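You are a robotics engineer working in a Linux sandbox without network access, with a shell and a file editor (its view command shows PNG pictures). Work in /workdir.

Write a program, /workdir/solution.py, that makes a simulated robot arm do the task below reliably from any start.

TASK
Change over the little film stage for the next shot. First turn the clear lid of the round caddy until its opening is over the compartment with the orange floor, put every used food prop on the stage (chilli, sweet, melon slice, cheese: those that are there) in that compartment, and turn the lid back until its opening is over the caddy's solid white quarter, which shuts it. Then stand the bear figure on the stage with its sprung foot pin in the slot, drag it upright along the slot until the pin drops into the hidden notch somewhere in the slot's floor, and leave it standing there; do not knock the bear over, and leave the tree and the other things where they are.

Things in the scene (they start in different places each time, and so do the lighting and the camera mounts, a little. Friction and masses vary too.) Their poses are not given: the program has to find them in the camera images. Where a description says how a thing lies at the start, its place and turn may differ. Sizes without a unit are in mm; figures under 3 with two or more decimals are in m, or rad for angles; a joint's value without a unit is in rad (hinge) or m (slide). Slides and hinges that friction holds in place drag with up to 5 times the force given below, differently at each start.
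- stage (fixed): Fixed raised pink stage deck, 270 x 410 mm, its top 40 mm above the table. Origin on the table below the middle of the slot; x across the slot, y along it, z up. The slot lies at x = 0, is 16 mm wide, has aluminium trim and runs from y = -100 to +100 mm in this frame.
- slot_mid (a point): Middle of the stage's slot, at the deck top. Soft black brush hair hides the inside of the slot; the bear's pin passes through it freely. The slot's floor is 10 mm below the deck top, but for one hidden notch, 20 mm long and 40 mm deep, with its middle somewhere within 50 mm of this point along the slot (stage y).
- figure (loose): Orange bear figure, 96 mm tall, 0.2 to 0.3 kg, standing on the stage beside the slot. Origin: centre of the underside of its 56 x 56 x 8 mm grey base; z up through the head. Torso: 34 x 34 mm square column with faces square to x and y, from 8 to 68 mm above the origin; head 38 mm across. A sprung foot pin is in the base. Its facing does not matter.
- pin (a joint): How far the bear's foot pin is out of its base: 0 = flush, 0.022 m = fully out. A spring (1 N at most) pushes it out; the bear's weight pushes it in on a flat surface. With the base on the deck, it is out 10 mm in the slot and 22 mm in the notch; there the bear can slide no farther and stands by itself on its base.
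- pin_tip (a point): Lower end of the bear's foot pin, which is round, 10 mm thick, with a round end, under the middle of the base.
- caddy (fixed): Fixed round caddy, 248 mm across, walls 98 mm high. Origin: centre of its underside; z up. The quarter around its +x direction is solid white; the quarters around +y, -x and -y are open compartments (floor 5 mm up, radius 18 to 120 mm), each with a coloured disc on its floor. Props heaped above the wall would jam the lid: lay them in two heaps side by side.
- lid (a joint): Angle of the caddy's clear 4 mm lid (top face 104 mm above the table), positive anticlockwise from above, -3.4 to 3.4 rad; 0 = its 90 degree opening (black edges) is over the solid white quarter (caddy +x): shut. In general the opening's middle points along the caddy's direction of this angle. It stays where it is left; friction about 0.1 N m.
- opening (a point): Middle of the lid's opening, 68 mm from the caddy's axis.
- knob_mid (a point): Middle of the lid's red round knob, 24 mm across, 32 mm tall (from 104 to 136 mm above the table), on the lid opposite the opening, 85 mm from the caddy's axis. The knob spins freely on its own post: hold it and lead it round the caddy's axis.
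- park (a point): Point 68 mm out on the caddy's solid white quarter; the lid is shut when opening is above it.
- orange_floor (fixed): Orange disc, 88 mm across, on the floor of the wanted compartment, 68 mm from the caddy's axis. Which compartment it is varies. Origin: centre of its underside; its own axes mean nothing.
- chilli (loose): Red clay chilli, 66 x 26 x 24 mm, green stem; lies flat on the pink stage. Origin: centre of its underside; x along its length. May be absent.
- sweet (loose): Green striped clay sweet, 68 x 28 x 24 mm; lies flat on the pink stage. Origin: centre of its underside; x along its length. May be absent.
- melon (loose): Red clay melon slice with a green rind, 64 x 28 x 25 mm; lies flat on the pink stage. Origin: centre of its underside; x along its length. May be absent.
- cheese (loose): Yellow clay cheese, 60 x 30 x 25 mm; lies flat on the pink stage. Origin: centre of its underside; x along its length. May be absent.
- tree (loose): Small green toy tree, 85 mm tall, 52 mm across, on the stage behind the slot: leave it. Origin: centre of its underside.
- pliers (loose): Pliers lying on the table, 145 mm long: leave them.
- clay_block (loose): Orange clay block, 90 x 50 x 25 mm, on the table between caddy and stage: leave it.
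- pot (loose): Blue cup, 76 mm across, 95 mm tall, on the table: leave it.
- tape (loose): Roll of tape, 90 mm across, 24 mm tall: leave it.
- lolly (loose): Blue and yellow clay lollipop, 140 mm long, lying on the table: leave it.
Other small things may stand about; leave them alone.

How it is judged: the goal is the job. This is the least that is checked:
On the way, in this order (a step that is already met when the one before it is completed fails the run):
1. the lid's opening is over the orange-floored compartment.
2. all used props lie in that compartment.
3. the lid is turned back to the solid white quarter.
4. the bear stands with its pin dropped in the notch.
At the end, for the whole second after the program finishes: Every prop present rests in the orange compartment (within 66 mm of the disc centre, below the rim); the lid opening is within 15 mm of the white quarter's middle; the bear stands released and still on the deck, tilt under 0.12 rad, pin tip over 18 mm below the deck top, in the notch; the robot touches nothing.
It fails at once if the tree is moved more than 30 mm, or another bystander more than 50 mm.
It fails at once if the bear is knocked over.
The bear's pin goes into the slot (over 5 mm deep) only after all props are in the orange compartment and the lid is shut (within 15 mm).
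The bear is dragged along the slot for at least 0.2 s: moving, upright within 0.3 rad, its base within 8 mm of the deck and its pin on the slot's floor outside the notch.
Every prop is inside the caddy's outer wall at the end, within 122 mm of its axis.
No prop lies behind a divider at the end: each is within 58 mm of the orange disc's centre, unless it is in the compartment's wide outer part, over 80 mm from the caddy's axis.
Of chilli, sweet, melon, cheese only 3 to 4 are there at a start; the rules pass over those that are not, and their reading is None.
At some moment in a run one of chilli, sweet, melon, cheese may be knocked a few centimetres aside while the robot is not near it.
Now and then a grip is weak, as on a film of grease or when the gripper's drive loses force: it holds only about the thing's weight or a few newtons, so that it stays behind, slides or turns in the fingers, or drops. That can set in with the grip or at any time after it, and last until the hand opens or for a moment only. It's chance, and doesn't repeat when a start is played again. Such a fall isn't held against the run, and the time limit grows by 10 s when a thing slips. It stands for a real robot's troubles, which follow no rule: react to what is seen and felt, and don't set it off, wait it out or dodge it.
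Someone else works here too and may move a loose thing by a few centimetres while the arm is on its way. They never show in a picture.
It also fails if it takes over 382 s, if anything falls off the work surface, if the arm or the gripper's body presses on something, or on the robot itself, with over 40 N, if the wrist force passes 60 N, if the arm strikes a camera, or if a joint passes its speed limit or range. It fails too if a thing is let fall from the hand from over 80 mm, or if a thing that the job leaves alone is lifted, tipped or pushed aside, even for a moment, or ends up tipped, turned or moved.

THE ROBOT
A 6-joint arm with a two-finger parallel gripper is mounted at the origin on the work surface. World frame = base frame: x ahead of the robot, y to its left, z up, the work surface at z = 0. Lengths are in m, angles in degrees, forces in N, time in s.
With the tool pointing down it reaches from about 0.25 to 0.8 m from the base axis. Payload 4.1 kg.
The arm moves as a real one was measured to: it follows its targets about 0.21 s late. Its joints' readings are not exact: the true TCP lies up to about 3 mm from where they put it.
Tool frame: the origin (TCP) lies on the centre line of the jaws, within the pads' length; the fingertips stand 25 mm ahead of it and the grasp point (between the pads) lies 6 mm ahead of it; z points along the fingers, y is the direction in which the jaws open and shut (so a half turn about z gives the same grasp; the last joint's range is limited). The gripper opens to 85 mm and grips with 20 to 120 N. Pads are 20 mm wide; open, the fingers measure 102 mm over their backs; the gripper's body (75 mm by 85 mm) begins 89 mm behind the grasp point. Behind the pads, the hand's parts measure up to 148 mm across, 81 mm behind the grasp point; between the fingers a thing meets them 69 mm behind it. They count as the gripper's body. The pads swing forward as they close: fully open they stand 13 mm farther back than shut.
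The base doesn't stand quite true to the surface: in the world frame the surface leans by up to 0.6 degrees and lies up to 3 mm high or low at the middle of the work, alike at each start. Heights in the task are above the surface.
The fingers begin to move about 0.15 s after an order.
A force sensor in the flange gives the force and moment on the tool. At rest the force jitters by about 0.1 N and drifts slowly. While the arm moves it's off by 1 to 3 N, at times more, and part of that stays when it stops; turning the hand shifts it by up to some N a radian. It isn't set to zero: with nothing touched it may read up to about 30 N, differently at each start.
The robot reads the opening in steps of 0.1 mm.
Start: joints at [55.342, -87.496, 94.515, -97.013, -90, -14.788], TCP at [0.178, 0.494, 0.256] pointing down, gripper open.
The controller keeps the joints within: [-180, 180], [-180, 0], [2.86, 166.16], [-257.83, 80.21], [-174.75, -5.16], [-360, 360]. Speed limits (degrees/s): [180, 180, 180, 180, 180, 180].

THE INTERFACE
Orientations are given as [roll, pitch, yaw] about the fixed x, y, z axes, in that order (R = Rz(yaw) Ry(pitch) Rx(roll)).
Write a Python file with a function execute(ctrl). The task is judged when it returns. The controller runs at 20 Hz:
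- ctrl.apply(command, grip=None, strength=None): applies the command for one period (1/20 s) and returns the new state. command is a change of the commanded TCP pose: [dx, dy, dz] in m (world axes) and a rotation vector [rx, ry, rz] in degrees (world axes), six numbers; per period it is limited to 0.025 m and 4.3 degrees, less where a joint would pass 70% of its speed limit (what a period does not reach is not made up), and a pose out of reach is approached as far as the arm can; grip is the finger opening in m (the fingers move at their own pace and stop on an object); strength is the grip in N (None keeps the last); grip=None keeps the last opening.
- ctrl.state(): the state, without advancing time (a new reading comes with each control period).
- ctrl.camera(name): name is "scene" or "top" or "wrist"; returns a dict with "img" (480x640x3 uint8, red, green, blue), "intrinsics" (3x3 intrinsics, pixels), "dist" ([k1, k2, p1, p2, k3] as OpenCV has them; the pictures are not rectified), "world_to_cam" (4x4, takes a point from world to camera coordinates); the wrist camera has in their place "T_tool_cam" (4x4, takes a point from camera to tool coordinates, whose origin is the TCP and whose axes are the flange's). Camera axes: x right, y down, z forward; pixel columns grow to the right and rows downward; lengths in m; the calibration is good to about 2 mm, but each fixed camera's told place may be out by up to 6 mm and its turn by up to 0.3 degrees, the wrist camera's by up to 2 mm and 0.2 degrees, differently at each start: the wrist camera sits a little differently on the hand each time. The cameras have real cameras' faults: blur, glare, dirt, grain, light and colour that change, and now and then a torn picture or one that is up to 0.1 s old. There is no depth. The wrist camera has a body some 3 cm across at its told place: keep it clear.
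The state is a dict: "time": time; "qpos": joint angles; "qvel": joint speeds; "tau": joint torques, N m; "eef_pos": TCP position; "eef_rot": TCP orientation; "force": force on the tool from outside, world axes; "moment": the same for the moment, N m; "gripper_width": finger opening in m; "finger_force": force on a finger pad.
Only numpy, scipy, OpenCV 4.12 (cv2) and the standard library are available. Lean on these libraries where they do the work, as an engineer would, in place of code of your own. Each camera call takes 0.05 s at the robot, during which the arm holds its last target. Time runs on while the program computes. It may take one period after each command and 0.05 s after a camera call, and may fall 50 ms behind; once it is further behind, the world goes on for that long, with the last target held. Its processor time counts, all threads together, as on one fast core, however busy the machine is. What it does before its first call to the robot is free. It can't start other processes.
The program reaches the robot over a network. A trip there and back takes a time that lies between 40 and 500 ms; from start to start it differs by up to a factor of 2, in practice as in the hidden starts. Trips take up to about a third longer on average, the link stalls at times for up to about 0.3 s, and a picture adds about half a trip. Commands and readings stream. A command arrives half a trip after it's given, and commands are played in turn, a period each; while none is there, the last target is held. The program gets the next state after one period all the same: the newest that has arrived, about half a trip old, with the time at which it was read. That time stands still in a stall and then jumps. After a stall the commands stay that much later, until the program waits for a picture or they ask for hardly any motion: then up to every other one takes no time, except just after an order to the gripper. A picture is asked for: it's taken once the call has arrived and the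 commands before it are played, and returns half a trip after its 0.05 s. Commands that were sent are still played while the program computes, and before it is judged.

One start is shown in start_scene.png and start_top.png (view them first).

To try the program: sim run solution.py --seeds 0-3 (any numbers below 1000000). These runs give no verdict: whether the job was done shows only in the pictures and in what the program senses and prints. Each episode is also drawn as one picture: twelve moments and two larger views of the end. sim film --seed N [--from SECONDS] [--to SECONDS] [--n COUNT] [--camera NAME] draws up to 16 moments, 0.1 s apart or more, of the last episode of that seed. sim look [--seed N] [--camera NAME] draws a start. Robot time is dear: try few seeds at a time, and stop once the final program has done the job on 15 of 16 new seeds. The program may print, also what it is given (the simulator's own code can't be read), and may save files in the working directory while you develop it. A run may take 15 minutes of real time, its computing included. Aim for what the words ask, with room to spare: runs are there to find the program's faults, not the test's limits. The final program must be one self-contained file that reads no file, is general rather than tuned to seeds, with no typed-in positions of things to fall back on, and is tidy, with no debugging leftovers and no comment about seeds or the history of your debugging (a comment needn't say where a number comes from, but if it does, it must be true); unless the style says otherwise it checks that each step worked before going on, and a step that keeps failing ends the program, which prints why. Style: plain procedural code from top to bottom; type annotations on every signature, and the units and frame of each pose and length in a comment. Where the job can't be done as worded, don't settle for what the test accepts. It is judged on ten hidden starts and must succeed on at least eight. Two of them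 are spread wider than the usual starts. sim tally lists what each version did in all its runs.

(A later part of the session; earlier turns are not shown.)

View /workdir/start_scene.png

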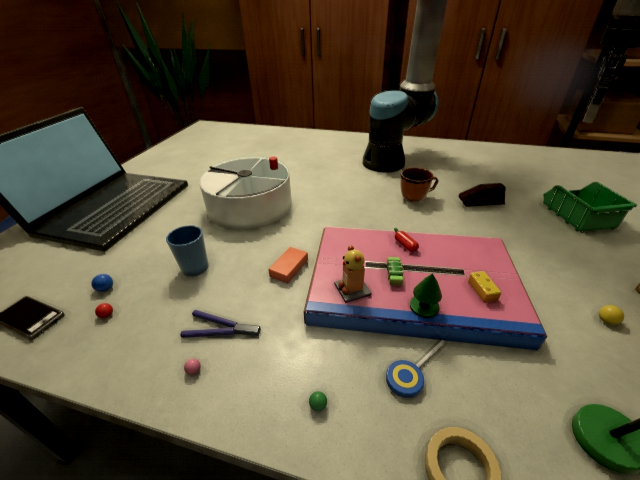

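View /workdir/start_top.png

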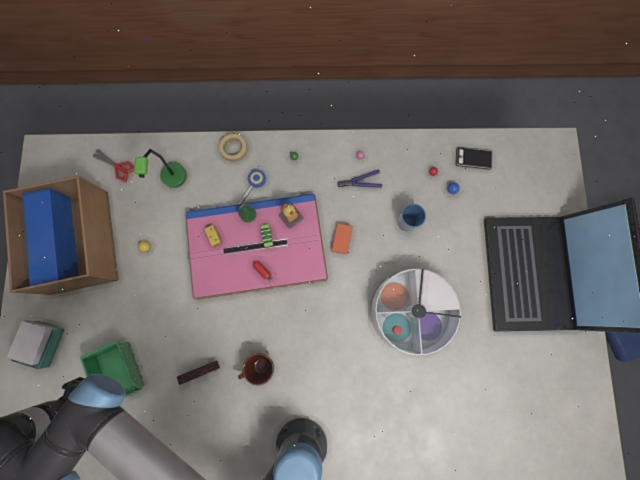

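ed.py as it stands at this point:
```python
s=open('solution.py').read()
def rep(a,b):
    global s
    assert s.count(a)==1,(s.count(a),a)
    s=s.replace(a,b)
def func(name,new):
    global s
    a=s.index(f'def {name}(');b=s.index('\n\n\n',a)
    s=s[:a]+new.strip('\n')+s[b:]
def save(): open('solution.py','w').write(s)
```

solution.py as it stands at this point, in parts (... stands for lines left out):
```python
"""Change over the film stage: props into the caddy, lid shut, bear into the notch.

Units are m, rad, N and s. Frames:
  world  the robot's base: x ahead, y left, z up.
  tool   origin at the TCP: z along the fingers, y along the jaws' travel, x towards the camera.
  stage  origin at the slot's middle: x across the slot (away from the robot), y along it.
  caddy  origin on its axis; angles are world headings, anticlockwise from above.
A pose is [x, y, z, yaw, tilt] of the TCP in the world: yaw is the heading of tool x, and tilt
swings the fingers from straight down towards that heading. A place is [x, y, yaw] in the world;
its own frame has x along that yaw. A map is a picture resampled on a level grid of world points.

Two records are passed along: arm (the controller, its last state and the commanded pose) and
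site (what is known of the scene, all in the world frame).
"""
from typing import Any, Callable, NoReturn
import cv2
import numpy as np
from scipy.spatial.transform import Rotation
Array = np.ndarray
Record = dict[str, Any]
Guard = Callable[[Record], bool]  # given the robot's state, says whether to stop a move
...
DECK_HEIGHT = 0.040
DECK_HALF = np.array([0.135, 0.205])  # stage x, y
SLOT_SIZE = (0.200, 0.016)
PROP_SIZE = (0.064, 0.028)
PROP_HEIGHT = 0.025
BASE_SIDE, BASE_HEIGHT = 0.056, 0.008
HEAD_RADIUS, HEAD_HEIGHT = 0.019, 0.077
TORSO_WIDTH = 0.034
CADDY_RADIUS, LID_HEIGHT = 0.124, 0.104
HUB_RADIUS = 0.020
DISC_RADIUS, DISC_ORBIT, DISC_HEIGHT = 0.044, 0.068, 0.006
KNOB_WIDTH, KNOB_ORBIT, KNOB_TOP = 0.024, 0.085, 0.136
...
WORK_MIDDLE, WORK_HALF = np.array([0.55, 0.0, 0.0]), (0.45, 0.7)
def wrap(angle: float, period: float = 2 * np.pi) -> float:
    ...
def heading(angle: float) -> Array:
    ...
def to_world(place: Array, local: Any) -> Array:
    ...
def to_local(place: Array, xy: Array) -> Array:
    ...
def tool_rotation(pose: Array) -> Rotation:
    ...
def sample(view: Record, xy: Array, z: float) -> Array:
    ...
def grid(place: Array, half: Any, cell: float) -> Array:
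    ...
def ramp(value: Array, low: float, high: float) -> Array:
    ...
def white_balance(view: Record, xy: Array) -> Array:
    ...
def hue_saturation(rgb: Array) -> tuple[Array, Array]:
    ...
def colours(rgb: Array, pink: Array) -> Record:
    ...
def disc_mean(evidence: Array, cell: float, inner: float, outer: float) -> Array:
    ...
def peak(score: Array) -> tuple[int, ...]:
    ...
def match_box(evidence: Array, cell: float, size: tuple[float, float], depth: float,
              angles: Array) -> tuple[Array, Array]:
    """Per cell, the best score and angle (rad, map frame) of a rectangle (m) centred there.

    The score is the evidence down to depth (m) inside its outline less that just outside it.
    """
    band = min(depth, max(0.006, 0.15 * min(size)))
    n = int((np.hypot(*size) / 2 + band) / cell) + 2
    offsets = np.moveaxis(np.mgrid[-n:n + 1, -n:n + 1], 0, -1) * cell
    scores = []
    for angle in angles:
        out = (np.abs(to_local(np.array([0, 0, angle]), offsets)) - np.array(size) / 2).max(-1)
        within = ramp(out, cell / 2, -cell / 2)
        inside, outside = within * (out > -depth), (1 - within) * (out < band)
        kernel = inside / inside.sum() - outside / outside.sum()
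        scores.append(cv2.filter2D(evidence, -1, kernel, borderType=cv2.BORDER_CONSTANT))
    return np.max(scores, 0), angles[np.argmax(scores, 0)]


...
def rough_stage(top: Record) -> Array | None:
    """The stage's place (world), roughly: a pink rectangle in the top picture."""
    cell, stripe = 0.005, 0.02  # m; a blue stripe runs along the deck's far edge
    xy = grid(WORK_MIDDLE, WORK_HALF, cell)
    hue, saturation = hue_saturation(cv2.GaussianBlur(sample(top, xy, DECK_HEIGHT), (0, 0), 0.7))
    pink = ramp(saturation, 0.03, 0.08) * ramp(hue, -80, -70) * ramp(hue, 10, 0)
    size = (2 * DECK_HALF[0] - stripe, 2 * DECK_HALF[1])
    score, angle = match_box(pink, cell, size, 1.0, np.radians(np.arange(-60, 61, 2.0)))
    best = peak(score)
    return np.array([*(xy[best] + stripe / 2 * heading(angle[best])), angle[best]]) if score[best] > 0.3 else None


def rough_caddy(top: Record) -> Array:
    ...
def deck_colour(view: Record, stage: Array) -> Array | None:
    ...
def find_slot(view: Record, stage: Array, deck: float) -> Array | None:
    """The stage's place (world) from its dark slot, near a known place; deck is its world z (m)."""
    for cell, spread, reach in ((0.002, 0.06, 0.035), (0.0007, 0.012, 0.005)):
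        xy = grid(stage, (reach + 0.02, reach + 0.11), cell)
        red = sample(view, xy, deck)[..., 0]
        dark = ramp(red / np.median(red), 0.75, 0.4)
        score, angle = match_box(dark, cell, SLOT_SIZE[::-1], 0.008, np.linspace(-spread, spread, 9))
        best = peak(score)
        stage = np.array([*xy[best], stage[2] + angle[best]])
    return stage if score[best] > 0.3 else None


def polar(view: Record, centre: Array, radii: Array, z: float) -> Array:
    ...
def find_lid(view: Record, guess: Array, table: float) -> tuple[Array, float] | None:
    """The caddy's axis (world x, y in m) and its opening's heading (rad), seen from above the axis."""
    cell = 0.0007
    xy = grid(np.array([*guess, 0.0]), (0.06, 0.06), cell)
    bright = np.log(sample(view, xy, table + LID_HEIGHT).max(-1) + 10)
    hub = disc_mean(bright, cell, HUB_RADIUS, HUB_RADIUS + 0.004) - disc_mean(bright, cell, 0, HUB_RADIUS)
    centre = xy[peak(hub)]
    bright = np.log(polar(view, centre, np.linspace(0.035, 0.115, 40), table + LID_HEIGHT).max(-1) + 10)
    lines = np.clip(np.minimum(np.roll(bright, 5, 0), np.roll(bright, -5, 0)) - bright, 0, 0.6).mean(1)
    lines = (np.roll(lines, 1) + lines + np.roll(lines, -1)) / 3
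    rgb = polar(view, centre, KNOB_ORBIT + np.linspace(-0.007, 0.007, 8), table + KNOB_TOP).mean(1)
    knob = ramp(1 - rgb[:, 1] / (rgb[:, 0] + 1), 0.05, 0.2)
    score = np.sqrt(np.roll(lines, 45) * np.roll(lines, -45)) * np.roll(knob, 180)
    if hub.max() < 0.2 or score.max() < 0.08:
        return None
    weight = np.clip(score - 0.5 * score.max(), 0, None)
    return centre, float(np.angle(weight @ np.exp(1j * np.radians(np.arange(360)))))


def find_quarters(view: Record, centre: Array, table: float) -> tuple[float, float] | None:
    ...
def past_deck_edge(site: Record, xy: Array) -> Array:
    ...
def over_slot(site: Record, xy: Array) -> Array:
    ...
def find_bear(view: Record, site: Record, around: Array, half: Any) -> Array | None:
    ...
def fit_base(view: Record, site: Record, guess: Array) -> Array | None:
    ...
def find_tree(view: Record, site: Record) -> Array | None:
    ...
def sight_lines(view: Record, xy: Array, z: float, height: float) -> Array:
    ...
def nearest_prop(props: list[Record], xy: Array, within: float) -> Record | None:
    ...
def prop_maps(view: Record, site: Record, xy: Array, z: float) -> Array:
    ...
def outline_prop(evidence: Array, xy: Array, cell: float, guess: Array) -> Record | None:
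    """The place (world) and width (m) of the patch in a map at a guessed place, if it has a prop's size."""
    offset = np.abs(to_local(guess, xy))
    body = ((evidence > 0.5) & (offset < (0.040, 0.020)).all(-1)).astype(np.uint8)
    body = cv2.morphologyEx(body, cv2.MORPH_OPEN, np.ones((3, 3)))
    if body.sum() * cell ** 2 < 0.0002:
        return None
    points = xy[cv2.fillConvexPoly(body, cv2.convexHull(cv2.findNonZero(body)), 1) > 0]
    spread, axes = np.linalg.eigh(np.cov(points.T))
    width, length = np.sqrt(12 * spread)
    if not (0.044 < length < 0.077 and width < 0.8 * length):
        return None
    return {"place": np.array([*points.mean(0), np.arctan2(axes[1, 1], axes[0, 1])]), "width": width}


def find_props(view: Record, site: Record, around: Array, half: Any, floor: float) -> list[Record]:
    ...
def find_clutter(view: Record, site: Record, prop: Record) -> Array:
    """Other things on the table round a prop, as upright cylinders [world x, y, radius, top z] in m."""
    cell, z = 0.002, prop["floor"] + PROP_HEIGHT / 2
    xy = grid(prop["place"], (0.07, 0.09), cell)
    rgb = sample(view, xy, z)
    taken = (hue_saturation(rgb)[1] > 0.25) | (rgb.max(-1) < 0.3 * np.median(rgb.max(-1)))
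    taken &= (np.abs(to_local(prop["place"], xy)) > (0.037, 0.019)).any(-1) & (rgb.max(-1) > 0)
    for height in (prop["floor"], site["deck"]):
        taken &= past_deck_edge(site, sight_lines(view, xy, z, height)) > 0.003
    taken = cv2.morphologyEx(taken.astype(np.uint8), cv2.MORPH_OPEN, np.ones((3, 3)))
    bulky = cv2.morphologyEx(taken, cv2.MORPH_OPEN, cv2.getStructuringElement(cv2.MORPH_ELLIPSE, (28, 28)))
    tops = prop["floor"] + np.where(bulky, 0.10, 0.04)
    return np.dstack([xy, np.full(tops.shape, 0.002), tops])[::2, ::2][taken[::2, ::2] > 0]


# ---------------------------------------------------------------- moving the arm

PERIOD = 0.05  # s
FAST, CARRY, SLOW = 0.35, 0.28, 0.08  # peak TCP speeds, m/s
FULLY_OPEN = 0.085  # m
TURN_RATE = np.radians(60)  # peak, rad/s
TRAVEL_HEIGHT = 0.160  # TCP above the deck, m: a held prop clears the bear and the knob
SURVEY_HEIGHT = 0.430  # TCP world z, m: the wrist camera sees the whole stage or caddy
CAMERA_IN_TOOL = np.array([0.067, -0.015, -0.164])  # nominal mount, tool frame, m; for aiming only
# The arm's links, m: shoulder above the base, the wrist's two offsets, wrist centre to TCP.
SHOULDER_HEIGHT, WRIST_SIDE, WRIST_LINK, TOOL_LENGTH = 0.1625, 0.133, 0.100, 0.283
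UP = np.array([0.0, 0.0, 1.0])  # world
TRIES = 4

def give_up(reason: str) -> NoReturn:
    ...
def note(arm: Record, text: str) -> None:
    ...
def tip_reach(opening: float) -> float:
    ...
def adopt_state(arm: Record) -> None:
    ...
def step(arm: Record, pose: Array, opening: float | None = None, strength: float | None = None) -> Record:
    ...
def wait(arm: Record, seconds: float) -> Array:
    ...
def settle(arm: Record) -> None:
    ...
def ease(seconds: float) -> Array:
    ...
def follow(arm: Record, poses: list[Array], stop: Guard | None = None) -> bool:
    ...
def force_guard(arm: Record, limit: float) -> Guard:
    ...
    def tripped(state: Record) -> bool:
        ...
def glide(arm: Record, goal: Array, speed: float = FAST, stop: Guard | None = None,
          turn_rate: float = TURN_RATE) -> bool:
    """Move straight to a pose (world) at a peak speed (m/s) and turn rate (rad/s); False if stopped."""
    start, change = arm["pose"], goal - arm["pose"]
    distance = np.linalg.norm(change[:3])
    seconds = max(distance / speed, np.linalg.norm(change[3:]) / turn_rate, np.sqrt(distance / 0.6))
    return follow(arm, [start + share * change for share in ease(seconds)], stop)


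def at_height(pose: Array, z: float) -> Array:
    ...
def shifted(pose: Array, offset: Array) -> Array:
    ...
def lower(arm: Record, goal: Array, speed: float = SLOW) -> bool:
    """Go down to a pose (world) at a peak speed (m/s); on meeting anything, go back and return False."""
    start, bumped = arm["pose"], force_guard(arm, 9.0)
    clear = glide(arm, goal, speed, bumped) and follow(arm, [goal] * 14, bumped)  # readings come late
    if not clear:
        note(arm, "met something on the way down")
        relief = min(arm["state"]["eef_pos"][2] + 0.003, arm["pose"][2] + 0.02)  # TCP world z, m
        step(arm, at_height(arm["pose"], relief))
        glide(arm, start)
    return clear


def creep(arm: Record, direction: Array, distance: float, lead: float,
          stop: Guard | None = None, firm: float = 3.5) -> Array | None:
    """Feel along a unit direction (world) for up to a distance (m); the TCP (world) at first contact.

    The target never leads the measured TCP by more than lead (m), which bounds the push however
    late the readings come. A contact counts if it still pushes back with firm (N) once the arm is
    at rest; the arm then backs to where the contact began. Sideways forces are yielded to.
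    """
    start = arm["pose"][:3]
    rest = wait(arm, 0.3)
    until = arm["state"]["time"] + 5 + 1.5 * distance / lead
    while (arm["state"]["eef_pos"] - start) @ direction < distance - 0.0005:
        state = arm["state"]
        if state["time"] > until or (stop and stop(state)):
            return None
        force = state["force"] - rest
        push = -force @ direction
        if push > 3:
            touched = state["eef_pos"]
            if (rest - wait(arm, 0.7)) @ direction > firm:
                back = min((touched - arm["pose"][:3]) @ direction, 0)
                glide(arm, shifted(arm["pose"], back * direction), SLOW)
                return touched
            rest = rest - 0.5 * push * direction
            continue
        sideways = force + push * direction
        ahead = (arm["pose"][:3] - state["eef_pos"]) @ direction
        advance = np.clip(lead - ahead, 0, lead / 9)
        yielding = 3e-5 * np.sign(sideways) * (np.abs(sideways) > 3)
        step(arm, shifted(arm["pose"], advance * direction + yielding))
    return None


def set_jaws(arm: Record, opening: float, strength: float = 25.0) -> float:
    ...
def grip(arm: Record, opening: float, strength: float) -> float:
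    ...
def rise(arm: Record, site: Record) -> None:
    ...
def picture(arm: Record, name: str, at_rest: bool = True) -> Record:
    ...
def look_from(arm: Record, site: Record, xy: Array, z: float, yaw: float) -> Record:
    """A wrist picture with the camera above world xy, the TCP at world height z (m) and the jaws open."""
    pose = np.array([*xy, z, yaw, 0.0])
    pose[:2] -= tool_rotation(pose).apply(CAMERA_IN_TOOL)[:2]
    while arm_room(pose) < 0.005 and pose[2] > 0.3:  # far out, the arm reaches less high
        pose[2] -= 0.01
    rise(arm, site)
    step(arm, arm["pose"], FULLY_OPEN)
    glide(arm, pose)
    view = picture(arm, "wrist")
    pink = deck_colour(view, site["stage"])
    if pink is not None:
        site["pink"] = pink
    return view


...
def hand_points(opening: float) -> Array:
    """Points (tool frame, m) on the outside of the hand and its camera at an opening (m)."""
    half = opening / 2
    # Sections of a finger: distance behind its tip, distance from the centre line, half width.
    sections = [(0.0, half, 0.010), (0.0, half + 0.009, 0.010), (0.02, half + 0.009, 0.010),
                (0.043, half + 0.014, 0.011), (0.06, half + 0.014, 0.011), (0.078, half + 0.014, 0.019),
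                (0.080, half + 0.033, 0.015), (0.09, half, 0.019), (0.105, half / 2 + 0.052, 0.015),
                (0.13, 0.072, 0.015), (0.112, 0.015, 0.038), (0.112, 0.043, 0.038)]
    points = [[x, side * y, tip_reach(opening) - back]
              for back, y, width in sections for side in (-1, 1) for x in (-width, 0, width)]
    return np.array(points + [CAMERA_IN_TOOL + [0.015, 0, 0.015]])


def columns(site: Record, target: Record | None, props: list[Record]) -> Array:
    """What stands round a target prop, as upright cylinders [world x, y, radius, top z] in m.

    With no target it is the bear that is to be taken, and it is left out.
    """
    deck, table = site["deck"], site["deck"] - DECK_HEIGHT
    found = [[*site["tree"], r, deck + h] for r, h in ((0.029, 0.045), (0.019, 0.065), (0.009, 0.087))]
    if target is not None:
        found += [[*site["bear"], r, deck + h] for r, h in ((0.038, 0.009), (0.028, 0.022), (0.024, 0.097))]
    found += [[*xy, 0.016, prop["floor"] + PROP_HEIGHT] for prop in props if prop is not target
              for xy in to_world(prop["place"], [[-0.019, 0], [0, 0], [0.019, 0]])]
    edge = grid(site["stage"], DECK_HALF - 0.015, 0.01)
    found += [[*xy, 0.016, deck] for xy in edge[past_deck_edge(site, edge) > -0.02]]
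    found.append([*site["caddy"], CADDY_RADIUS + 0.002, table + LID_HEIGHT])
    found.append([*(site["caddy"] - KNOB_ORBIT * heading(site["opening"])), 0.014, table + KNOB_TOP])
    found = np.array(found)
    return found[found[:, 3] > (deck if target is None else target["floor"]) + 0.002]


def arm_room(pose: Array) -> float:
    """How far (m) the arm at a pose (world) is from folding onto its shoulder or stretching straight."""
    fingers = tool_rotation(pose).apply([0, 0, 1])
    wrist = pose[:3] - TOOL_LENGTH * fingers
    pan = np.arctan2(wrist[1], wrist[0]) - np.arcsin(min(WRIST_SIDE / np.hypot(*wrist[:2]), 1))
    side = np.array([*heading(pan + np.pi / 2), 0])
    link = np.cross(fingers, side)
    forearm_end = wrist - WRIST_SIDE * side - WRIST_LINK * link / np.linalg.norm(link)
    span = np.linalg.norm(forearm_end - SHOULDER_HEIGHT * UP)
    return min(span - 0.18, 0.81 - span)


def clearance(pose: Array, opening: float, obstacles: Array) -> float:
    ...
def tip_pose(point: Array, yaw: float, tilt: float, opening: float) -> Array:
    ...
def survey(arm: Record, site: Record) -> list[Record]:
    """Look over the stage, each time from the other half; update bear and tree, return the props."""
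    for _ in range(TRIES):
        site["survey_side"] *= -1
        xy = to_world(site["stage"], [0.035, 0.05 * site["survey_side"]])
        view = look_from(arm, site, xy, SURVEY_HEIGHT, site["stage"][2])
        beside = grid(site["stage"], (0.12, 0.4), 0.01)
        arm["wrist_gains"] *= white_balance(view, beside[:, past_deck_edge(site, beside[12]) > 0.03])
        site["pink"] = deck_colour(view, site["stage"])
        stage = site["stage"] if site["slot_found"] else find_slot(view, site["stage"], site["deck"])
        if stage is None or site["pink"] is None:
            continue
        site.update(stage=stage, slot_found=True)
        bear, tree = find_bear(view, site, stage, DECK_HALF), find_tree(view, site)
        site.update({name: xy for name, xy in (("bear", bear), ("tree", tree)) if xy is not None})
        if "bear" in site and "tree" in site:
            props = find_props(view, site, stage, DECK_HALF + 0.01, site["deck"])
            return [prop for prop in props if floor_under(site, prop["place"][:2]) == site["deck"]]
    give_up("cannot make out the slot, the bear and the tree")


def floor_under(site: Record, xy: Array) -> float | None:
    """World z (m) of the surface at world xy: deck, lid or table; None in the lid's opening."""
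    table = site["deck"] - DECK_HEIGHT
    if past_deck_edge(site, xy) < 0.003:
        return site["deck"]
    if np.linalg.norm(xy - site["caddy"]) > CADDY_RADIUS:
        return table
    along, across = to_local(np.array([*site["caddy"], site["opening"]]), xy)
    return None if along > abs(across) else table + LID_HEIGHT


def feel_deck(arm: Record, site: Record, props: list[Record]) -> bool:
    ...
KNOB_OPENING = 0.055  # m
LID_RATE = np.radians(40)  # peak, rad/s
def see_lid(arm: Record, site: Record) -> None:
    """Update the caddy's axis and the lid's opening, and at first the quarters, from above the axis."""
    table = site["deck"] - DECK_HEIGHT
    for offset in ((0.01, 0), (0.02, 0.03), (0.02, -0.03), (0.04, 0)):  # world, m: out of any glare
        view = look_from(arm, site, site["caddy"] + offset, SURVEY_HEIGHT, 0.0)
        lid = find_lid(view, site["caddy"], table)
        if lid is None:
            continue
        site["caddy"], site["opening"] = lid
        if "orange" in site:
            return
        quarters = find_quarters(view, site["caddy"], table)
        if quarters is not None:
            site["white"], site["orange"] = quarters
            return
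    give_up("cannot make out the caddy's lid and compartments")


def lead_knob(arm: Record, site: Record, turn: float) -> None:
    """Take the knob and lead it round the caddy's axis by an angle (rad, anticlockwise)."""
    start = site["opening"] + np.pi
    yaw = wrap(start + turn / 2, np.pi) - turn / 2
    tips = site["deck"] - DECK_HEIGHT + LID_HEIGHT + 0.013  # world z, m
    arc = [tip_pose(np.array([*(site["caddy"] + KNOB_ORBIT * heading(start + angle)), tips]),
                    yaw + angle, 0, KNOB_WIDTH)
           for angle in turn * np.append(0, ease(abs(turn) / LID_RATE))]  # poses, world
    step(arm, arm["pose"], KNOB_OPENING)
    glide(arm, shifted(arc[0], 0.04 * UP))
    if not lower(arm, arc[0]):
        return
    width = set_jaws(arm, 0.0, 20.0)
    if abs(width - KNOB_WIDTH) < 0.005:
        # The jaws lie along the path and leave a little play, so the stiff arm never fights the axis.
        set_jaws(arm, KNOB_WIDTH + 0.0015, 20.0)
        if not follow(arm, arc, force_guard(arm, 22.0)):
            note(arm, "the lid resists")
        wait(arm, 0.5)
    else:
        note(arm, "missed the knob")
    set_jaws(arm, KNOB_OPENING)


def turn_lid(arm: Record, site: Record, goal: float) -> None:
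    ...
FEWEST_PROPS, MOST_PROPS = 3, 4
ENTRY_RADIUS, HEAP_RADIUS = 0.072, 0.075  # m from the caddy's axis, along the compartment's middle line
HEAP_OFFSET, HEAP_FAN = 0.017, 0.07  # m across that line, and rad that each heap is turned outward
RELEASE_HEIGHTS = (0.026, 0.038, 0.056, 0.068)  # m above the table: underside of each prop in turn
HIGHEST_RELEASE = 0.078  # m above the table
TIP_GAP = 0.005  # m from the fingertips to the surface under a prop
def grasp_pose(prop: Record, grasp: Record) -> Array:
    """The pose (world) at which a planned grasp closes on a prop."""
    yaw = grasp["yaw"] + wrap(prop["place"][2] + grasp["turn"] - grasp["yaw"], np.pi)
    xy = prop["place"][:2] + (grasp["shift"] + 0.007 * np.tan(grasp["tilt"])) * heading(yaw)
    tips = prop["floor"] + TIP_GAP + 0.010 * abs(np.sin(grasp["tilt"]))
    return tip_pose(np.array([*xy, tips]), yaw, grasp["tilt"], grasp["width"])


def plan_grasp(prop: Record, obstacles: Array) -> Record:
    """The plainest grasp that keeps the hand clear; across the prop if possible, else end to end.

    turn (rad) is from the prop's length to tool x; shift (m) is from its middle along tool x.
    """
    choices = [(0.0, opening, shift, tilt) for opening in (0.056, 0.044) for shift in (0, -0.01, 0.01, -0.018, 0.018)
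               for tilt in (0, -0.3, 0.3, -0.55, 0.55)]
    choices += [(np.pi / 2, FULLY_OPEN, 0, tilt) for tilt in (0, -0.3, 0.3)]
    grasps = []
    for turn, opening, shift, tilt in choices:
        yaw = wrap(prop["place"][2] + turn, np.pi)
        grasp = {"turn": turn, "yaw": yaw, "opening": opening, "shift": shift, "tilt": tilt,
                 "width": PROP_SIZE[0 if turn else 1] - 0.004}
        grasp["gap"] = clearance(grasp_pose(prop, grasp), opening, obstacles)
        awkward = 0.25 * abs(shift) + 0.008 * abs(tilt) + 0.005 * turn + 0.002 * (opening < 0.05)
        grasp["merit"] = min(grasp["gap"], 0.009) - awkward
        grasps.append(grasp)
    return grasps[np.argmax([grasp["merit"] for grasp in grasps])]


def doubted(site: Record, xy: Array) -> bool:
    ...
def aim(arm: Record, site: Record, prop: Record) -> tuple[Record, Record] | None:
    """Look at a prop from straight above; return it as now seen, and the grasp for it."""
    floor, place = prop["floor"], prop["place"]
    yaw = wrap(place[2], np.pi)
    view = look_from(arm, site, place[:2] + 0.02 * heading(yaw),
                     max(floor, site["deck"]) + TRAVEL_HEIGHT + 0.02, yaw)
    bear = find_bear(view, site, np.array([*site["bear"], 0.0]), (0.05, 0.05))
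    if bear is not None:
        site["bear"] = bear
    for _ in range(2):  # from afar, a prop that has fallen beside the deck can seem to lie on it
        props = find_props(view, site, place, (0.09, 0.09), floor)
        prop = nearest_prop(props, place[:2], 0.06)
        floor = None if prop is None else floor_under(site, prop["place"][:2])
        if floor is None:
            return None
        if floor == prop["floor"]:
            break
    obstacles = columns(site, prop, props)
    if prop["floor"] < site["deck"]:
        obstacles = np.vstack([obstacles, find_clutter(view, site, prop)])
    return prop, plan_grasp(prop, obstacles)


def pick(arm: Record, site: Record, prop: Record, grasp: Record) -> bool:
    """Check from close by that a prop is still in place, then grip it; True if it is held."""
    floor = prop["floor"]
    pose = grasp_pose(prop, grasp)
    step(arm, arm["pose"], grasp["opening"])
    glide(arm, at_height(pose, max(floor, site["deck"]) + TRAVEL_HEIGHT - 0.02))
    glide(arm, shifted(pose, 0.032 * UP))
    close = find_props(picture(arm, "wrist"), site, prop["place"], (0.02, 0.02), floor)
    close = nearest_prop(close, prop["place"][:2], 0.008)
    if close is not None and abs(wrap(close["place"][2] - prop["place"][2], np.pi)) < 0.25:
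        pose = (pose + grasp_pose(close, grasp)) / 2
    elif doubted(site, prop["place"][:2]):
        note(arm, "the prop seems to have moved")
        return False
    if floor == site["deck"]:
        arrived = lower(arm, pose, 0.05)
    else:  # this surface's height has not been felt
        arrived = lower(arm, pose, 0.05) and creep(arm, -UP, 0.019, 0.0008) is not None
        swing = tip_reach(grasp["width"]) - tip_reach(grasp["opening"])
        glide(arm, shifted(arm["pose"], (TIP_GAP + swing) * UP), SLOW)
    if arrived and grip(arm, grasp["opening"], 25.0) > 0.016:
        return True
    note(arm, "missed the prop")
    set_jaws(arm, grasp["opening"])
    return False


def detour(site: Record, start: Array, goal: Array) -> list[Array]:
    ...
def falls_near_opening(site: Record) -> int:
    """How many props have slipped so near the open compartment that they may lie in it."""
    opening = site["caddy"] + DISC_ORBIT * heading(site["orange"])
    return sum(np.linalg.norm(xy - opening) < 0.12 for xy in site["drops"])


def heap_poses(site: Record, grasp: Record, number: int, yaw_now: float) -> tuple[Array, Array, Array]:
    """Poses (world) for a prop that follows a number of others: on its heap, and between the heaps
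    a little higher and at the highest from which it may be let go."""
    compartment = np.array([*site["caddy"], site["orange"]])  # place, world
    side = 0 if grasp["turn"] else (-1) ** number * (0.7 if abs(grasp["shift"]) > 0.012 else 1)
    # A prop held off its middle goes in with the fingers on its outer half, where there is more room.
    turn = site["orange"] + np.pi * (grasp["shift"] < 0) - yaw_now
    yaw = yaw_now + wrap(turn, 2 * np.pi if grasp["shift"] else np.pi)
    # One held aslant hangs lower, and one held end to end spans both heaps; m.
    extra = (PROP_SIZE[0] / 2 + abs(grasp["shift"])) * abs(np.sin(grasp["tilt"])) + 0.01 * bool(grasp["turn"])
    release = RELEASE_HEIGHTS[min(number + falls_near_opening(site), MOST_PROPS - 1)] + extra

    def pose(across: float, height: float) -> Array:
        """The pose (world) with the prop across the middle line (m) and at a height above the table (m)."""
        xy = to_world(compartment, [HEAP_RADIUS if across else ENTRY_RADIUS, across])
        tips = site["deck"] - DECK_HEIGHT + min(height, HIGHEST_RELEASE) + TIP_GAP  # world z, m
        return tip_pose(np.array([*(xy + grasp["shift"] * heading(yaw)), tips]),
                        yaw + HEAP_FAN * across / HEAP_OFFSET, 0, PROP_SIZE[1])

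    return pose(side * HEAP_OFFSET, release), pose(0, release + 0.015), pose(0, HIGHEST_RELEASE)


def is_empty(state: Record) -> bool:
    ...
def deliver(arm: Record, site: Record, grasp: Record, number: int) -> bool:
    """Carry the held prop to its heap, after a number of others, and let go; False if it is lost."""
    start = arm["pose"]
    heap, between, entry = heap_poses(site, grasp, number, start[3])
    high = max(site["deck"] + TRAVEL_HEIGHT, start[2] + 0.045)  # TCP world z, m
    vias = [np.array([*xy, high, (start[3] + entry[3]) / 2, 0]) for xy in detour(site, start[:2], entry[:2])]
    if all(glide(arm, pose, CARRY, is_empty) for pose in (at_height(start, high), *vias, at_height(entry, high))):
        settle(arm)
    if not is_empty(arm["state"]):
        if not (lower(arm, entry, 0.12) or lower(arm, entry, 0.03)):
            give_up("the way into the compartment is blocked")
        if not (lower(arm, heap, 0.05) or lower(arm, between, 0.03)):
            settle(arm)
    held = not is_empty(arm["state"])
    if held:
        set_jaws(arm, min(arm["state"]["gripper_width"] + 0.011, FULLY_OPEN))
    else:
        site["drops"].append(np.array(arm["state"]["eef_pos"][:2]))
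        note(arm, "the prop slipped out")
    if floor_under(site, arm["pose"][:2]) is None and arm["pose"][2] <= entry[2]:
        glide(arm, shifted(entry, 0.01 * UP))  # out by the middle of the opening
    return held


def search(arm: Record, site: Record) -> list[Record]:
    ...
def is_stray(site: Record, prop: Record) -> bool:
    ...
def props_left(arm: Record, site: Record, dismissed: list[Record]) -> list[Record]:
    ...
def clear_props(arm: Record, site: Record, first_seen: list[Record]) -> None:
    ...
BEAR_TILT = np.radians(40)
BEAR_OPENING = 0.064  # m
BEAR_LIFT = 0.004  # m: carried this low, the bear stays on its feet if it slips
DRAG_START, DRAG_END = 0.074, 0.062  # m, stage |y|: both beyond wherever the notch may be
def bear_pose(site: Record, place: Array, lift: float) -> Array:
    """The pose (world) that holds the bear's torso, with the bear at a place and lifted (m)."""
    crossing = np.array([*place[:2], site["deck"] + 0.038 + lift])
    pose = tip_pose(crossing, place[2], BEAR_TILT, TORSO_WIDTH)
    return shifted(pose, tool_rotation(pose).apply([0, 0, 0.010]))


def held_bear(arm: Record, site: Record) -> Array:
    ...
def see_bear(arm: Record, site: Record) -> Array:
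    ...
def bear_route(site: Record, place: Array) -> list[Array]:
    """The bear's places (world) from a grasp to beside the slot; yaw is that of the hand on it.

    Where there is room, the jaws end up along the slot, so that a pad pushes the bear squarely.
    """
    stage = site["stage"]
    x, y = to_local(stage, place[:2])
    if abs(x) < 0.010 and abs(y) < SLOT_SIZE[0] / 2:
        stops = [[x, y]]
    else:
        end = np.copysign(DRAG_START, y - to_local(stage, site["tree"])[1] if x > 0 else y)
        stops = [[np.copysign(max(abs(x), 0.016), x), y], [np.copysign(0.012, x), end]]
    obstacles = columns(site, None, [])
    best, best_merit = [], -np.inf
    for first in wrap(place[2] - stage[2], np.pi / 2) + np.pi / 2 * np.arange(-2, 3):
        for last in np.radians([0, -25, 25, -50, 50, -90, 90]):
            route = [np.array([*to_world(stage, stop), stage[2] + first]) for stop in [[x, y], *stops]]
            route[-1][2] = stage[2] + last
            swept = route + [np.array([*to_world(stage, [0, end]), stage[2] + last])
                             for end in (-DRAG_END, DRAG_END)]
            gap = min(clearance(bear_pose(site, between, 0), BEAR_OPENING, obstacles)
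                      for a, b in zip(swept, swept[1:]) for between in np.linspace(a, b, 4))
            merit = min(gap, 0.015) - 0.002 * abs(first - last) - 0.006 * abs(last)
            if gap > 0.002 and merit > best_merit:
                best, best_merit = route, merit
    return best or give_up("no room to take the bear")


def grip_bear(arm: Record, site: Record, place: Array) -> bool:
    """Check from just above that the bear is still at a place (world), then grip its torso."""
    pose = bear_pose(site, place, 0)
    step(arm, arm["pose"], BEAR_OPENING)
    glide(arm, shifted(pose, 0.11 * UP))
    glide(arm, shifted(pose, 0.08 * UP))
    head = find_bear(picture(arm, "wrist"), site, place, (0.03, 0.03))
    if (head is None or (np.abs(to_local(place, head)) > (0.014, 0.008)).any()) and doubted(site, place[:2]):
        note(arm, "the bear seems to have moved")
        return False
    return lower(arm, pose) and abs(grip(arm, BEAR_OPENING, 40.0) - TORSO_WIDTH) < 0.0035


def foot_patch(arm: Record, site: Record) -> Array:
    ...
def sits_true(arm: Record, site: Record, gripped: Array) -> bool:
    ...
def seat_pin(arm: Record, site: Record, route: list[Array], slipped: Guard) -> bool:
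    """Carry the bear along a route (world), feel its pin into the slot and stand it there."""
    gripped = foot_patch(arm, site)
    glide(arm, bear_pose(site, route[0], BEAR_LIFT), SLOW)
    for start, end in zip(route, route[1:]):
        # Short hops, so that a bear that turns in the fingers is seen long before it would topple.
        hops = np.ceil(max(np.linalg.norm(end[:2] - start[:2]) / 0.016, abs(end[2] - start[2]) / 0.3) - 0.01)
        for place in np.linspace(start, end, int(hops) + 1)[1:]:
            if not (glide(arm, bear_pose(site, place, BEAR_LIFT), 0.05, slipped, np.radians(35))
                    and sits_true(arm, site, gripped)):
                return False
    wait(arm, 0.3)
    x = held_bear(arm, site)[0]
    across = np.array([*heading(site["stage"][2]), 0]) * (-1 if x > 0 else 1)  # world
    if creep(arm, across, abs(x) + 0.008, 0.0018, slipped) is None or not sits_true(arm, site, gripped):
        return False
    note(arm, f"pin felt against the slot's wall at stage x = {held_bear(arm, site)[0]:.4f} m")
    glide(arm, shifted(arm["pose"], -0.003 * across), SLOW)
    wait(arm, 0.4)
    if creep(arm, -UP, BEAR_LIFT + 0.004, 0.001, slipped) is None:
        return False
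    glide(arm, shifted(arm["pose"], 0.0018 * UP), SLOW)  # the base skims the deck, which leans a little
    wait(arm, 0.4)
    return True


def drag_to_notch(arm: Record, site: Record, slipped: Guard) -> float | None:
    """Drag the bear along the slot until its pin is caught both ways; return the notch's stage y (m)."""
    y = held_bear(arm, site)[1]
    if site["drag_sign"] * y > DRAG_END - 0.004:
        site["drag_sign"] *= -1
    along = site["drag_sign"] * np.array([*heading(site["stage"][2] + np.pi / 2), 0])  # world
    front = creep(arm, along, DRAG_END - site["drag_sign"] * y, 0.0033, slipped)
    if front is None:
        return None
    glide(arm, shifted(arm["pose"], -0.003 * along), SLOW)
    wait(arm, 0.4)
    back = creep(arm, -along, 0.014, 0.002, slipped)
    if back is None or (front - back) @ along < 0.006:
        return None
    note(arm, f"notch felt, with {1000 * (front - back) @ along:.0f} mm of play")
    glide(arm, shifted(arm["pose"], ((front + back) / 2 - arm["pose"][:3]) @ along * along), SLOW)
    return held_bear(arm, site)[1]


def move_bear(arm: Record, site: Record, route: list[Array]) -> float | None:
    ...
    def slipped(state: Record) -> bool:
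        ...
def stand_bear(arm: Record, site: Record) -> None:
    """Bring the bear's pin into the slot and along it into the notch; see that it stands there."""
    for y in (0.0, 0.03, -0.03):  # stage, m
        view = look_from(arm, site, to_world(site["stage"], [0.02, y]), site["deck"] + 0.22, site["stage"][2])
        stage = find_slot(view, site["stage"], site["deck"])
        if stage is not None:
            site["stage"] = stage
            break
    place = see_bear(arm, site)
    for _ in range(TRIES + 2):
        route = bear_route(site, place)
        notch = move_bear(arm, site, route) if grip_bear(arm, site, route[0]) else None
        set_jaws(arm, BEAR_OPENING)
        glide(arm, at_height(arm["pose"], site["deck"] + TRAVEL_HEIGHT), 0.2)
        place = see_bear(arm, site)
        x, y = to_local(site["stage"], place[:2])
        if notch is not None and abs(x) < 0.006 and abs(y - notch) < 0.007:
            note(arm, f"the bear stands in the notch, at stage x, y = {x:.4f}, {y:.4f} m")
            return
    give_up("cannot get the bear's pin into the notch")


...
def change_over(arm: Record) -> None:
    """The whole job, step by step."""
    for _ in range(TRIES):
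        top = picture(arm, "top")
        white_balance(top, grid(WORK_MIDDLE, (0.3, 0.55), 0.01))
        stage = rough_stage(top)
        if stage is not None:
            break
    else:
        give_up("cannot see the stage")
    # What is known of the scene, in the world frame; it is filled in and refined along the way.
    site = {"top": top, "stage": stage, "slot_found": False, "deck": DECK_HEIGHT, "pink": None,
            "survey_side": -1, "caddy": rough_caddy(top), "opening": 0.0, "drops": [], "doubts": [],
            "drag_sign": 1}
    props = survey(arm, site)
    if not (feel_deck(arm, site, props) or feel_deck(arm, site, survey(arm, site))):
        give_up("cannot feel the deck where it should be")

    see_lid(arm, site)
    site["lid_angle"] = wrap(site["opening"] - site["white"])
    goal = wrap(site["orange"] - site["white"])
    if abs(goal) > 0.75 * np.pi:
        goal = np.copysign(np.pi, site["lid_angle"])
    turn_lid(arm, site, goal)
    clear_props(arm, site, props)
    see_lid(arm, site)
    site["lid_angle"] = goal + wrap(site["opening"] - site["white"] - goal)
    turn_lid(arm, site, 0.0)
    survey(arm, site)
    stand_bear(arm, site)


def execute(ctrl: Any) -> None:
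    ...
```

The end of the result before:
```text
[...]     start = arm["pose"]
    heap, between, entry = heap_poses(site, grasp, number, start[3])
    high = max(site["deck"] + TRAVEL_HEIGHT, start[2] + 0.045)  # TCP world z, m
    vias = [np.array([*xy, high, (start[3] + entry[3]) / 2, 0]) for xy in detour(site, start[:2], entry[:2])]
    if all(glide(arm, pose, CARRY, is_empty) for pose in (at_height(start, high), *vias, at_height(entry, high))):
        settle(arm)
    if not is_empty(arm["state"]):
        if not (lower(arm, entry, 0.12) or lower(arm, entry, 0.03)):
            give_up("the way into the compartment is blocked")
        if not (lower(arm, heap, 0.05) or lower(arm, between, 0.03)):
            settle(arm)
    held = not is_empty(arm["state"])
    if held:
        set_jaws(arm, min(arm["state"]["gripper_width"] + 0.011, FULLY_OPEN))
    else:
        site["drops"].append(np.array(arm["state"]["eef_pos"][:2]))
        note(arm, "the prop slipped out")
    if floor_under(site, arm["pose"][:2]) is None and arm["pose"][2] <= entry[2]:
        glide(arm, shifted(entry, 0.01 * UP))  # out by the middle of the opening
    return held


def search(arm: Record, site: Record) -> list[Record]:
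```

```bash
cd /workdir; cat > e10.py <<'E'
from ed import *
import ed,re
rep('''    if arrived and grip(arm, grasp["opening"], 25.0) > 0.016:''','''    if arrived and -0.008 < grip(arm, grasp["opening"], 25.0) - grasp["width"] < 0.013:''')
rep('''    if not is_empty(arm["state"]):
        if not (lower(arm, entry, 0.12) or lower(arm, entry, 0.03)):
            give_up("the way into the compartment is blocked")
        if not (lower(arm, heap, 0.05) or lower(arm, between, 0.03)):
            settle(arm)
    held = not is_empty(arm["state"])
    if held:
        set_jaws(arm, min(arm["state"]["gripper_width"] + 0.011, FULLY_OPEN))
    else:
        site["drops"].append(np.array(arm["state"]["eef_pos"][:2]))
        note(arm, "the prop slipped out")
    if floor_under(site, arm["pose"][:2]) is None and arm["pose"][2] <= entry[2]:
        glide(arm, shifted(entry, 0.01 * UP))  # out by the middle of the opening
    return held
''','''    if is_empty(arm["state"]):
        site["drops"].append(np.array(arm["state"]["eef_pos"][:2]))
        note(arm, "the prop slipped out")
        return False
    if not (lower(arm, entry, 0.12) or lower(arm, entry, 0.03)):
        give_up("the way into the compartment is blocked")
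    if is_empty(arm["state"]):
        site["drops"].append(entry[:2])
        note(arm, "the prop slipped out over the opening")
        return False
    if not (lower(arm, heap, 0.05) or lower(arm, between, 0.03)):
        settle(arm)
    set_jaws(arm, min(arm["state"]["gripper_width"] + 0.011, FULLY_OPEN))
    glide(arm, shifted(entry, 0.01 * UP))  # out by the middle of the opening
    return True
''')
rep('''    choices = [(0.0, opening, shift, tilt) for opening in (0.056, 0.044) for shift in (0, -0.01, 0.01, -0.018, 0.018)
               for tilt in (0, -0.3, 0.3, -0.55, 0.55)]
''','''    choices = [(0.0, opening, shift, tilt) for opening in (0.056, 0.044)
               for shift in (0, -0.01, 0.01, -0.018, 0.018) for tilt in (0, -0.3, 0.3, -0.55, 0.55)]
''')
rep('''    turn (rad) is from the prop's length to tool x; shift (m) is from its middle along tool x.
''','''    turn (rad) is from the prop's length to tool x; shift (m) is from its middle along tool x;
    opening and width (m) are the jaws' before and after closing; gap (m) is the clearance.
''')
rep('''    """Poses (world) for a prop that follows a number of others: on its heap, and between the heaps
    a little higher and at the highest from which it may be let go."""''','''    """Three poses (world) for a prop that follows a number of others into the compartment.

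    They are: over its heap; between the heaps and a little higher; and just inside the opening.
    """''')
rep('''  caddy  origin on its axis; angles are world headings, anticlockwise from above.
''','''Headings are in the world, anticlockwise from x as seen from above.
''')
ed.s=re.sub(r"(\n    cell = 0\.\d+)\n",r"\1  # m\n",ed.s)
for a,c in (
 ('    cell, z = 0.002, prop["floor"] + PROP_HEIGHT / 2','m; world z, m'),
 ('    for cell, spread, reach in ((0.002, 0.06, 0.035), (0.0007, 0.012, 0.005)):','m, rad, m: coarse, fine'),
 ('    band = min(depth, max(0.006, 0.15 * min(size)))','m'),
 ('    offset = np.abs(to_local(guess, xy))','m, along and across the prop'),
 ('    tops = prop["floor"] + np.where(bulky, 0.10, 0.04)','world z, m: a guess on the tall side'),
 ('    tips = prop["floor"] + TIP_GAP + 0.010 * abs(np.sin(grasp["tilt"]))','world z, m'),
 ('    floor, place = prop["floor"], prop["place"]','world z, m; place, world'),
 ('    floor = prop["floor"]','world z, m'),
 ('    pose = grasp_pose(prop, grasp)','world'),
 ('        swing = tip_reach(grasp["width"]) - tip_reach(grasp["opening"])','m, tool z'),
 ('    start = site["opening"] + np.pi','heading of the knob, rad'),
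 ('    deck, table = site["deck"], site["deck"] - DECK_HEIGHT','world z, m'),
 ('        xy = to_world(site["stage"], [0.035, 0.05 * site["survey_side"]])','camera, world, m'),
 ('        beside = grid(site["stage"], (0.12, 0.4), 0.01)','world, m: reaches the table at both ends'),
 ('    crossing = np.array([*place[:2], site["deck"] + 0.038 + lift])','world, m: pads over the axis'),
 ('    pose = bear_pose(site, place, 0)','world'),
 ('    x, y = to_local(stage, place[:2])','stage, m'),
 ('        x, y = to_local(site["stage"], place[:2])','stage, m'),
 ('    x = held_bear(arm, site)[0]','stage, m'),
 ('    y = held_bear(arm, site)[1]','stage, m'),
 ('        stops = [[x, y]]','stage, m: it is in the slot already'),
 ('    start = arm["pose"][:3]','world, m'),
 ('    rest = wait(arm, 0.3)','world, N'),
 ('        ahead = (arm["pose"][:3] - state["eef_pos"]) @ direction','m'),
 ('        yielding = 3e-5 * np.sign(sideways) * (np.abs(sideways) > 3)','world, m a period'),
 ('    start, change = arm["pose"], goal - arm["pose"]','poses, world'),
 ('    start = arm["pose"]','world'),
 ('    opening = site["caddy"] + DISC_ORBIT * heading(site["orange"])','world, m'),
 ('    pose = np.array([*xy, z, yaw, 0.0])','world'),
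 ('    wrist = pose[:3] - TOOL_LENGTH * fingers','world, m'),
 ('    span = np.linalg.norm(forearm_end - SHOULDER_HEIGHT * UP)','m'),
 ('    front = creep(arm, along, DRAG_END - site["drag_sign"] * y, 0.0033, slipped)','TCP, world'),
 ('    back = creep(arm, -along, 0.014, 0.002, slipped)','TCP, world'),
 ('    goal = wrap(site["orange"] - site["white"])','lid angle, rad'),
 ('    if abs(goal) > 0.75 * np.pi:','a half turn: go the nearer way round'),
 ): rep('\n'+a+'\n','\n'+a+'  # '+c+'\n')
ed.s=ed.s.replace('    table = site["deck"] - DECK_HEIGHT\n','    table = site["deck"] - DECK_HEIGHT  # world z, m\n')
rep("    # Sections of a finger: distance behind its tip, distance from the centre line, half width.","    # Sections of the hand, m: distance behind the tips, distance from the centre line, half width.")
rep("    bright = np.log(polar(","    # The opening lies between two black edges a quarter turn apart, opposite the red knob.\n    bright = np.log(polar(")
rep('''    return np.array([*(xy[best] + stripe / 2 * heading(angle[best])), angle[best]]) if score[best] > 0.3 else None''','''    middle = xy[best] + stripe / 2 * heading(angle[best])  # world, m
    return np.array([*middle, angle[best]]) if score[best] > 0.3 else None''')
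save()
E
python3 e10.py; awk 'length>115{print FILENAME": "FNR}' solution.py; python3 reg.py 0 9 12 13 | cut -c1-200; sim run solution.py --seeds 100-107
```

```text
0 top [7. 2.] [4, 3, 2, 1, 0, 0, 0] q 0.77 bear 0.90/0.14 tree 0.97/0.10 [0.75, 0.82, 0.74, 0.81] [(0.56, 1), ('g', 0.91, 2), (0.51, 0)]
9 top [4. 4.] [4, 3, 2, 1, 0, 0, 0] q 0.73 bear 0.93/0.26 tree 0.99/0.42 [0.83, 0.79, 0.73, 0.83] [(0.61, 0), ('g', 0.52, 11), (0.31, 4), ('g', 0.49, 18), (0.35, 2), ('g', 0.48, 18), (0.51, 1)]
12 top [11. 11.] [4, 3, 2, 1, 0, 0, 0, 0, 0, 0, 0, 0] q 0.76 bear 0.95/0.15 tree 0.99/0.25 [0.75, 0.78, 0.85, 0.75] []
13 top [6. 1.] [4, 3, 2, 2, 1, 0, 0, 0] q 0.78 bear 0.94/0.15 tree 0.98/0.10 [0.84, 0.85, 0.79, 0.78, 0.79] [(0.6, 2), ('g', 0.94, 2), (0.53, 1)]
seed 100: ran (208.81 s, 5.14 s of it while the program computed)
  peaks (forces smoothed over 0.04 s; joint_speed as a share of its limit): {'wrist_N': 17.46, 'joint_speed': 0.44}; upsets: ['cheese knocked at 17.2 s']
  printed:
      15.8 s  deck felt at world z = 0.0358 m
      31.4 s  lid at -89 degrees
      51.9 s  prop 1 is in the compartment
      74.5 s  prop 2 is in the compartment
      88.0 s  the prop slipped out
     108.0 s  prop 3 is in the compartment
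     127.8 s  prop 4 is in the compartment
     127.8 s  the stage is clear of props
     143.7 s  lid at -1 degrees
     173.4 s  pin felt against the slot's wall at stage x = 0.0046 m
     199.5 s  notch felt, with 11 mm of play
     207.3 s  the bear stands in the notch, at stage x, y = 0.0016, 0.0010 m
     207.3 s  done
seed 101: ran (200.5 s, 4.33 s of it while the program computed)
  peaks (forces smoothed over 0.04 s; joint_speed as a share of its limit): {'wrist_N': 14.44, 'joint_speed': 0.5}; upsets: ['chilli knocked at 28.5 s']
  printed:
      16.9 s  deck felt at world z = 0.0348 m
      35.2 s  lid at 89 degrees
      55.8 s  prop 1 is in the compartment
      77.5 s  prop 2 is in the compartment
      98.6 s  prop 3 is in the compartment
     119.0 s  prop 4 is in the compartment
     119.0 s  the stage is clear of props
     136.1 s  lid at 2 degrees
     159.9 s  pin felt against the slot's wall at stage x = -0.0039 m
     191.2 s  notch felt, with 11 mm of play
     199.0 s  the bear stands in the notch, at stage x, y = -0.0009, 0.0423 m
     199.0 s  done
seed 102: ran (225.99 s, 4.55 s of it while the program computed)
  peaks (forces smoothed over 0.04 s; joint_speed as a share of its limit): {'wrist_N': 14.23, 'joint_speed': 0.5}; upsets: ['melon knocked at 10.1 s']
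  printed:
      16.7 s  deck felt at world z = 0.0344 m
      39.5 s  lid at 179 degrees
      60.9 s  prop 1 is in the compartment
      84.2 s  prop 2 is in the compartment
     107.6 s  prop 3 is in the compartment
     130.6 s  prop 4 is in the compartment
     130.6 s  the stage is clear of props
     152.1 s  lid at 1 degrees
     180.1 s  the bear has shifted in the fingers
     180.1 s  lost the feel of the bear; taking it afresh
     198.1 s  pin felt against the slot's wall at stage x = -0.0041 m
     216.9 s  notch felt, with 11 mm of play
     224.5 s  the bear stands in the notch, at stage x, y = -0.0011, -0.0353 m
     224.5 s  done
seed 103: ran (173.58 s, 4.66 s of it while the program computed)
  peaks (forces smoothed over 0.04 s; joint_speed as a share of its limit): {'wrist_N': 18.65, 'joint_speed': 0.48}; upsets: ['melon knocked at 21.9 s']
  printed:
      16.4 s  deck felt at world z = 0.0356 m
      31.3 s  lid at -89 degrees
      51.2 s  prop 1 is in the compartment
      73.9 s  prop 2 is in the compartment
      96.8 s  prop 3 is in the compartment
     103.3 s  the stage is clear of props
     118.8 s  lid at -1 degrees
     145.1 s  pin felt against the slot's wall at stage x = 0.0047 m
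     164.4 s  notch felt, with 11 mm of play
     172.1 s  the bear stands in the notch, at stage x, y = 0.0009, -0.0396 m
     172.1 s  done
seed 104: ran (196.54 s, 4.58 s of it while the program computed)
  peaks (forces smoothed over 0.04 s; joint_speed as a share of its limit): {'wrist_N': 15.54, 'joint_speed': 0.49}; upsets: ['chilli knocked at 27.2 s']
  printed:
      17.4 s  deck felt at world z = 0.0356 m
      34.3 s  lid at -90 degrees
      57.5 s  prop 1 is in the compartment
      78.5 s  prop 2 is in the compartment
      99.4 s  prop 3 is in the compartment
     122.1 s  prop 4 is in the compartment
     122.1 s  the stage is clear of props
     138.1 s  lid at -1 degrees
     165.5 s  pin felt against the slot's wall at stage x = 0.0044 m
     187.5 s  notch felt, with 11 mm of play
     195.1 s  the bear stands in the notch, at stage x, y = 0.0009, -0.0178 m
     195.1 s  done
seed 105: ran (201.34 s, 5.93 s of it while the program computed)
  peaks (forces smoothed over 0.04 s; joint_speed as a share of its limit): {'wrist_N': 30.0, 'joint_speed': 0.49}; upsets: ['melon knocked at 27.3 s']
  printed:
      15.7 s  deck felt at world z = 0.0353 m
      37.9 s  lid at 179 degrees
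      58.2 s  prop 1 is in the compartment
      79.4 s  prop 2 is in the compartment
     118.0 s  prop 3 is in the compartment
     124.0 s  the stage is clear of props
     145.9 s  lid at 1 degrees
     169.8 s  pin felt against the slot's wall at stage x = -0.0038 m
     192.6 s  notch felt, with 11 mm of play
     199.8 s  the bear stands in the notch, at stage x, y = -0.0003, 0.0087 m
     199.8 s  done
seed 106: ran (210.69 s, 6.96 s of it while the program computed)
  peaks (forces smoothed over 0.04 s; joint_speed as a share of its limit): {'wrist_N': 15.86, 'joint_speed': 0.5}; upsets: ['sweet knocked at 42.2 s']
  printed:
      15.3 s  deck felt at world z = 0.0352 m
      33.7 s  lid at 89 degrees
      54.8 s  prop 1 is in the compartment
      77.7 s  prop 2 is in the compartment
      96.7 s  prop 3 is in the compartment
     136.5 s  prop 4 is in the compartment
     136.5 s  the stage is clear of props
     153.4 s  lid at 1 degrees
     179.8 s  pin felt against the slot's wall at stage x = 0.0042 m
     201.8 s  notch felt, with 11 mm of play
     209.2 s  the bear stands in the notch, at stage x, y = 0.0012, -0.0093 m
     209.2 s  done
seed 107: ran (176.68 s, 4.22 s of it while the program computed)
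  peaks (forces smoothed over 0.04 s; joint_speed as a share of its limit): {'wrist_N': 20.0, 'joint_speed': 0.5}; upsets: ['melon knocked at 48.0 s']
  printed:
      16.0 s  deck felt at world z = 0.0356 m
      32.5 s  lid at -90 degrees
      55.4 s  prop 1 is in the compartment
      77.6 s  prop 2 is in the compartment
      98.9 s  prop 3 is in the compartment
     105.9 s  the stage is clear of props
     122.1 s  lid at -1 degrees
     149.5 s  pin felt against the slot's wall at stage x = -0.0043 m
     167.5 s  notch felt, with 11 mm of play
     175.2 s  the bear stands in the notch, at stage x, y = -0.0008, -0.0424 m
     175.2 s  done
seed 100 drawn, picture: /workdir/pics/film_39_100.png
seed 101 drawn, picture: /workdir/pics/film_39_101.png
seed 102 drawn, picture: /workdir/pics/film_39_102.png
seed 103 drawn, picture: /workdir/pics/film_39_103.png
seed 104 drawn, picture: /workdir/pics/film_39_104.png
seed 105 drawn, picture: /workdir/pics/film_39_105.png
seed 106 drawn, picture: /workdir/pics/film_39_106.png
seed 107 drawn, picture: /workdir/pics/film_39_107.png
8 run
```

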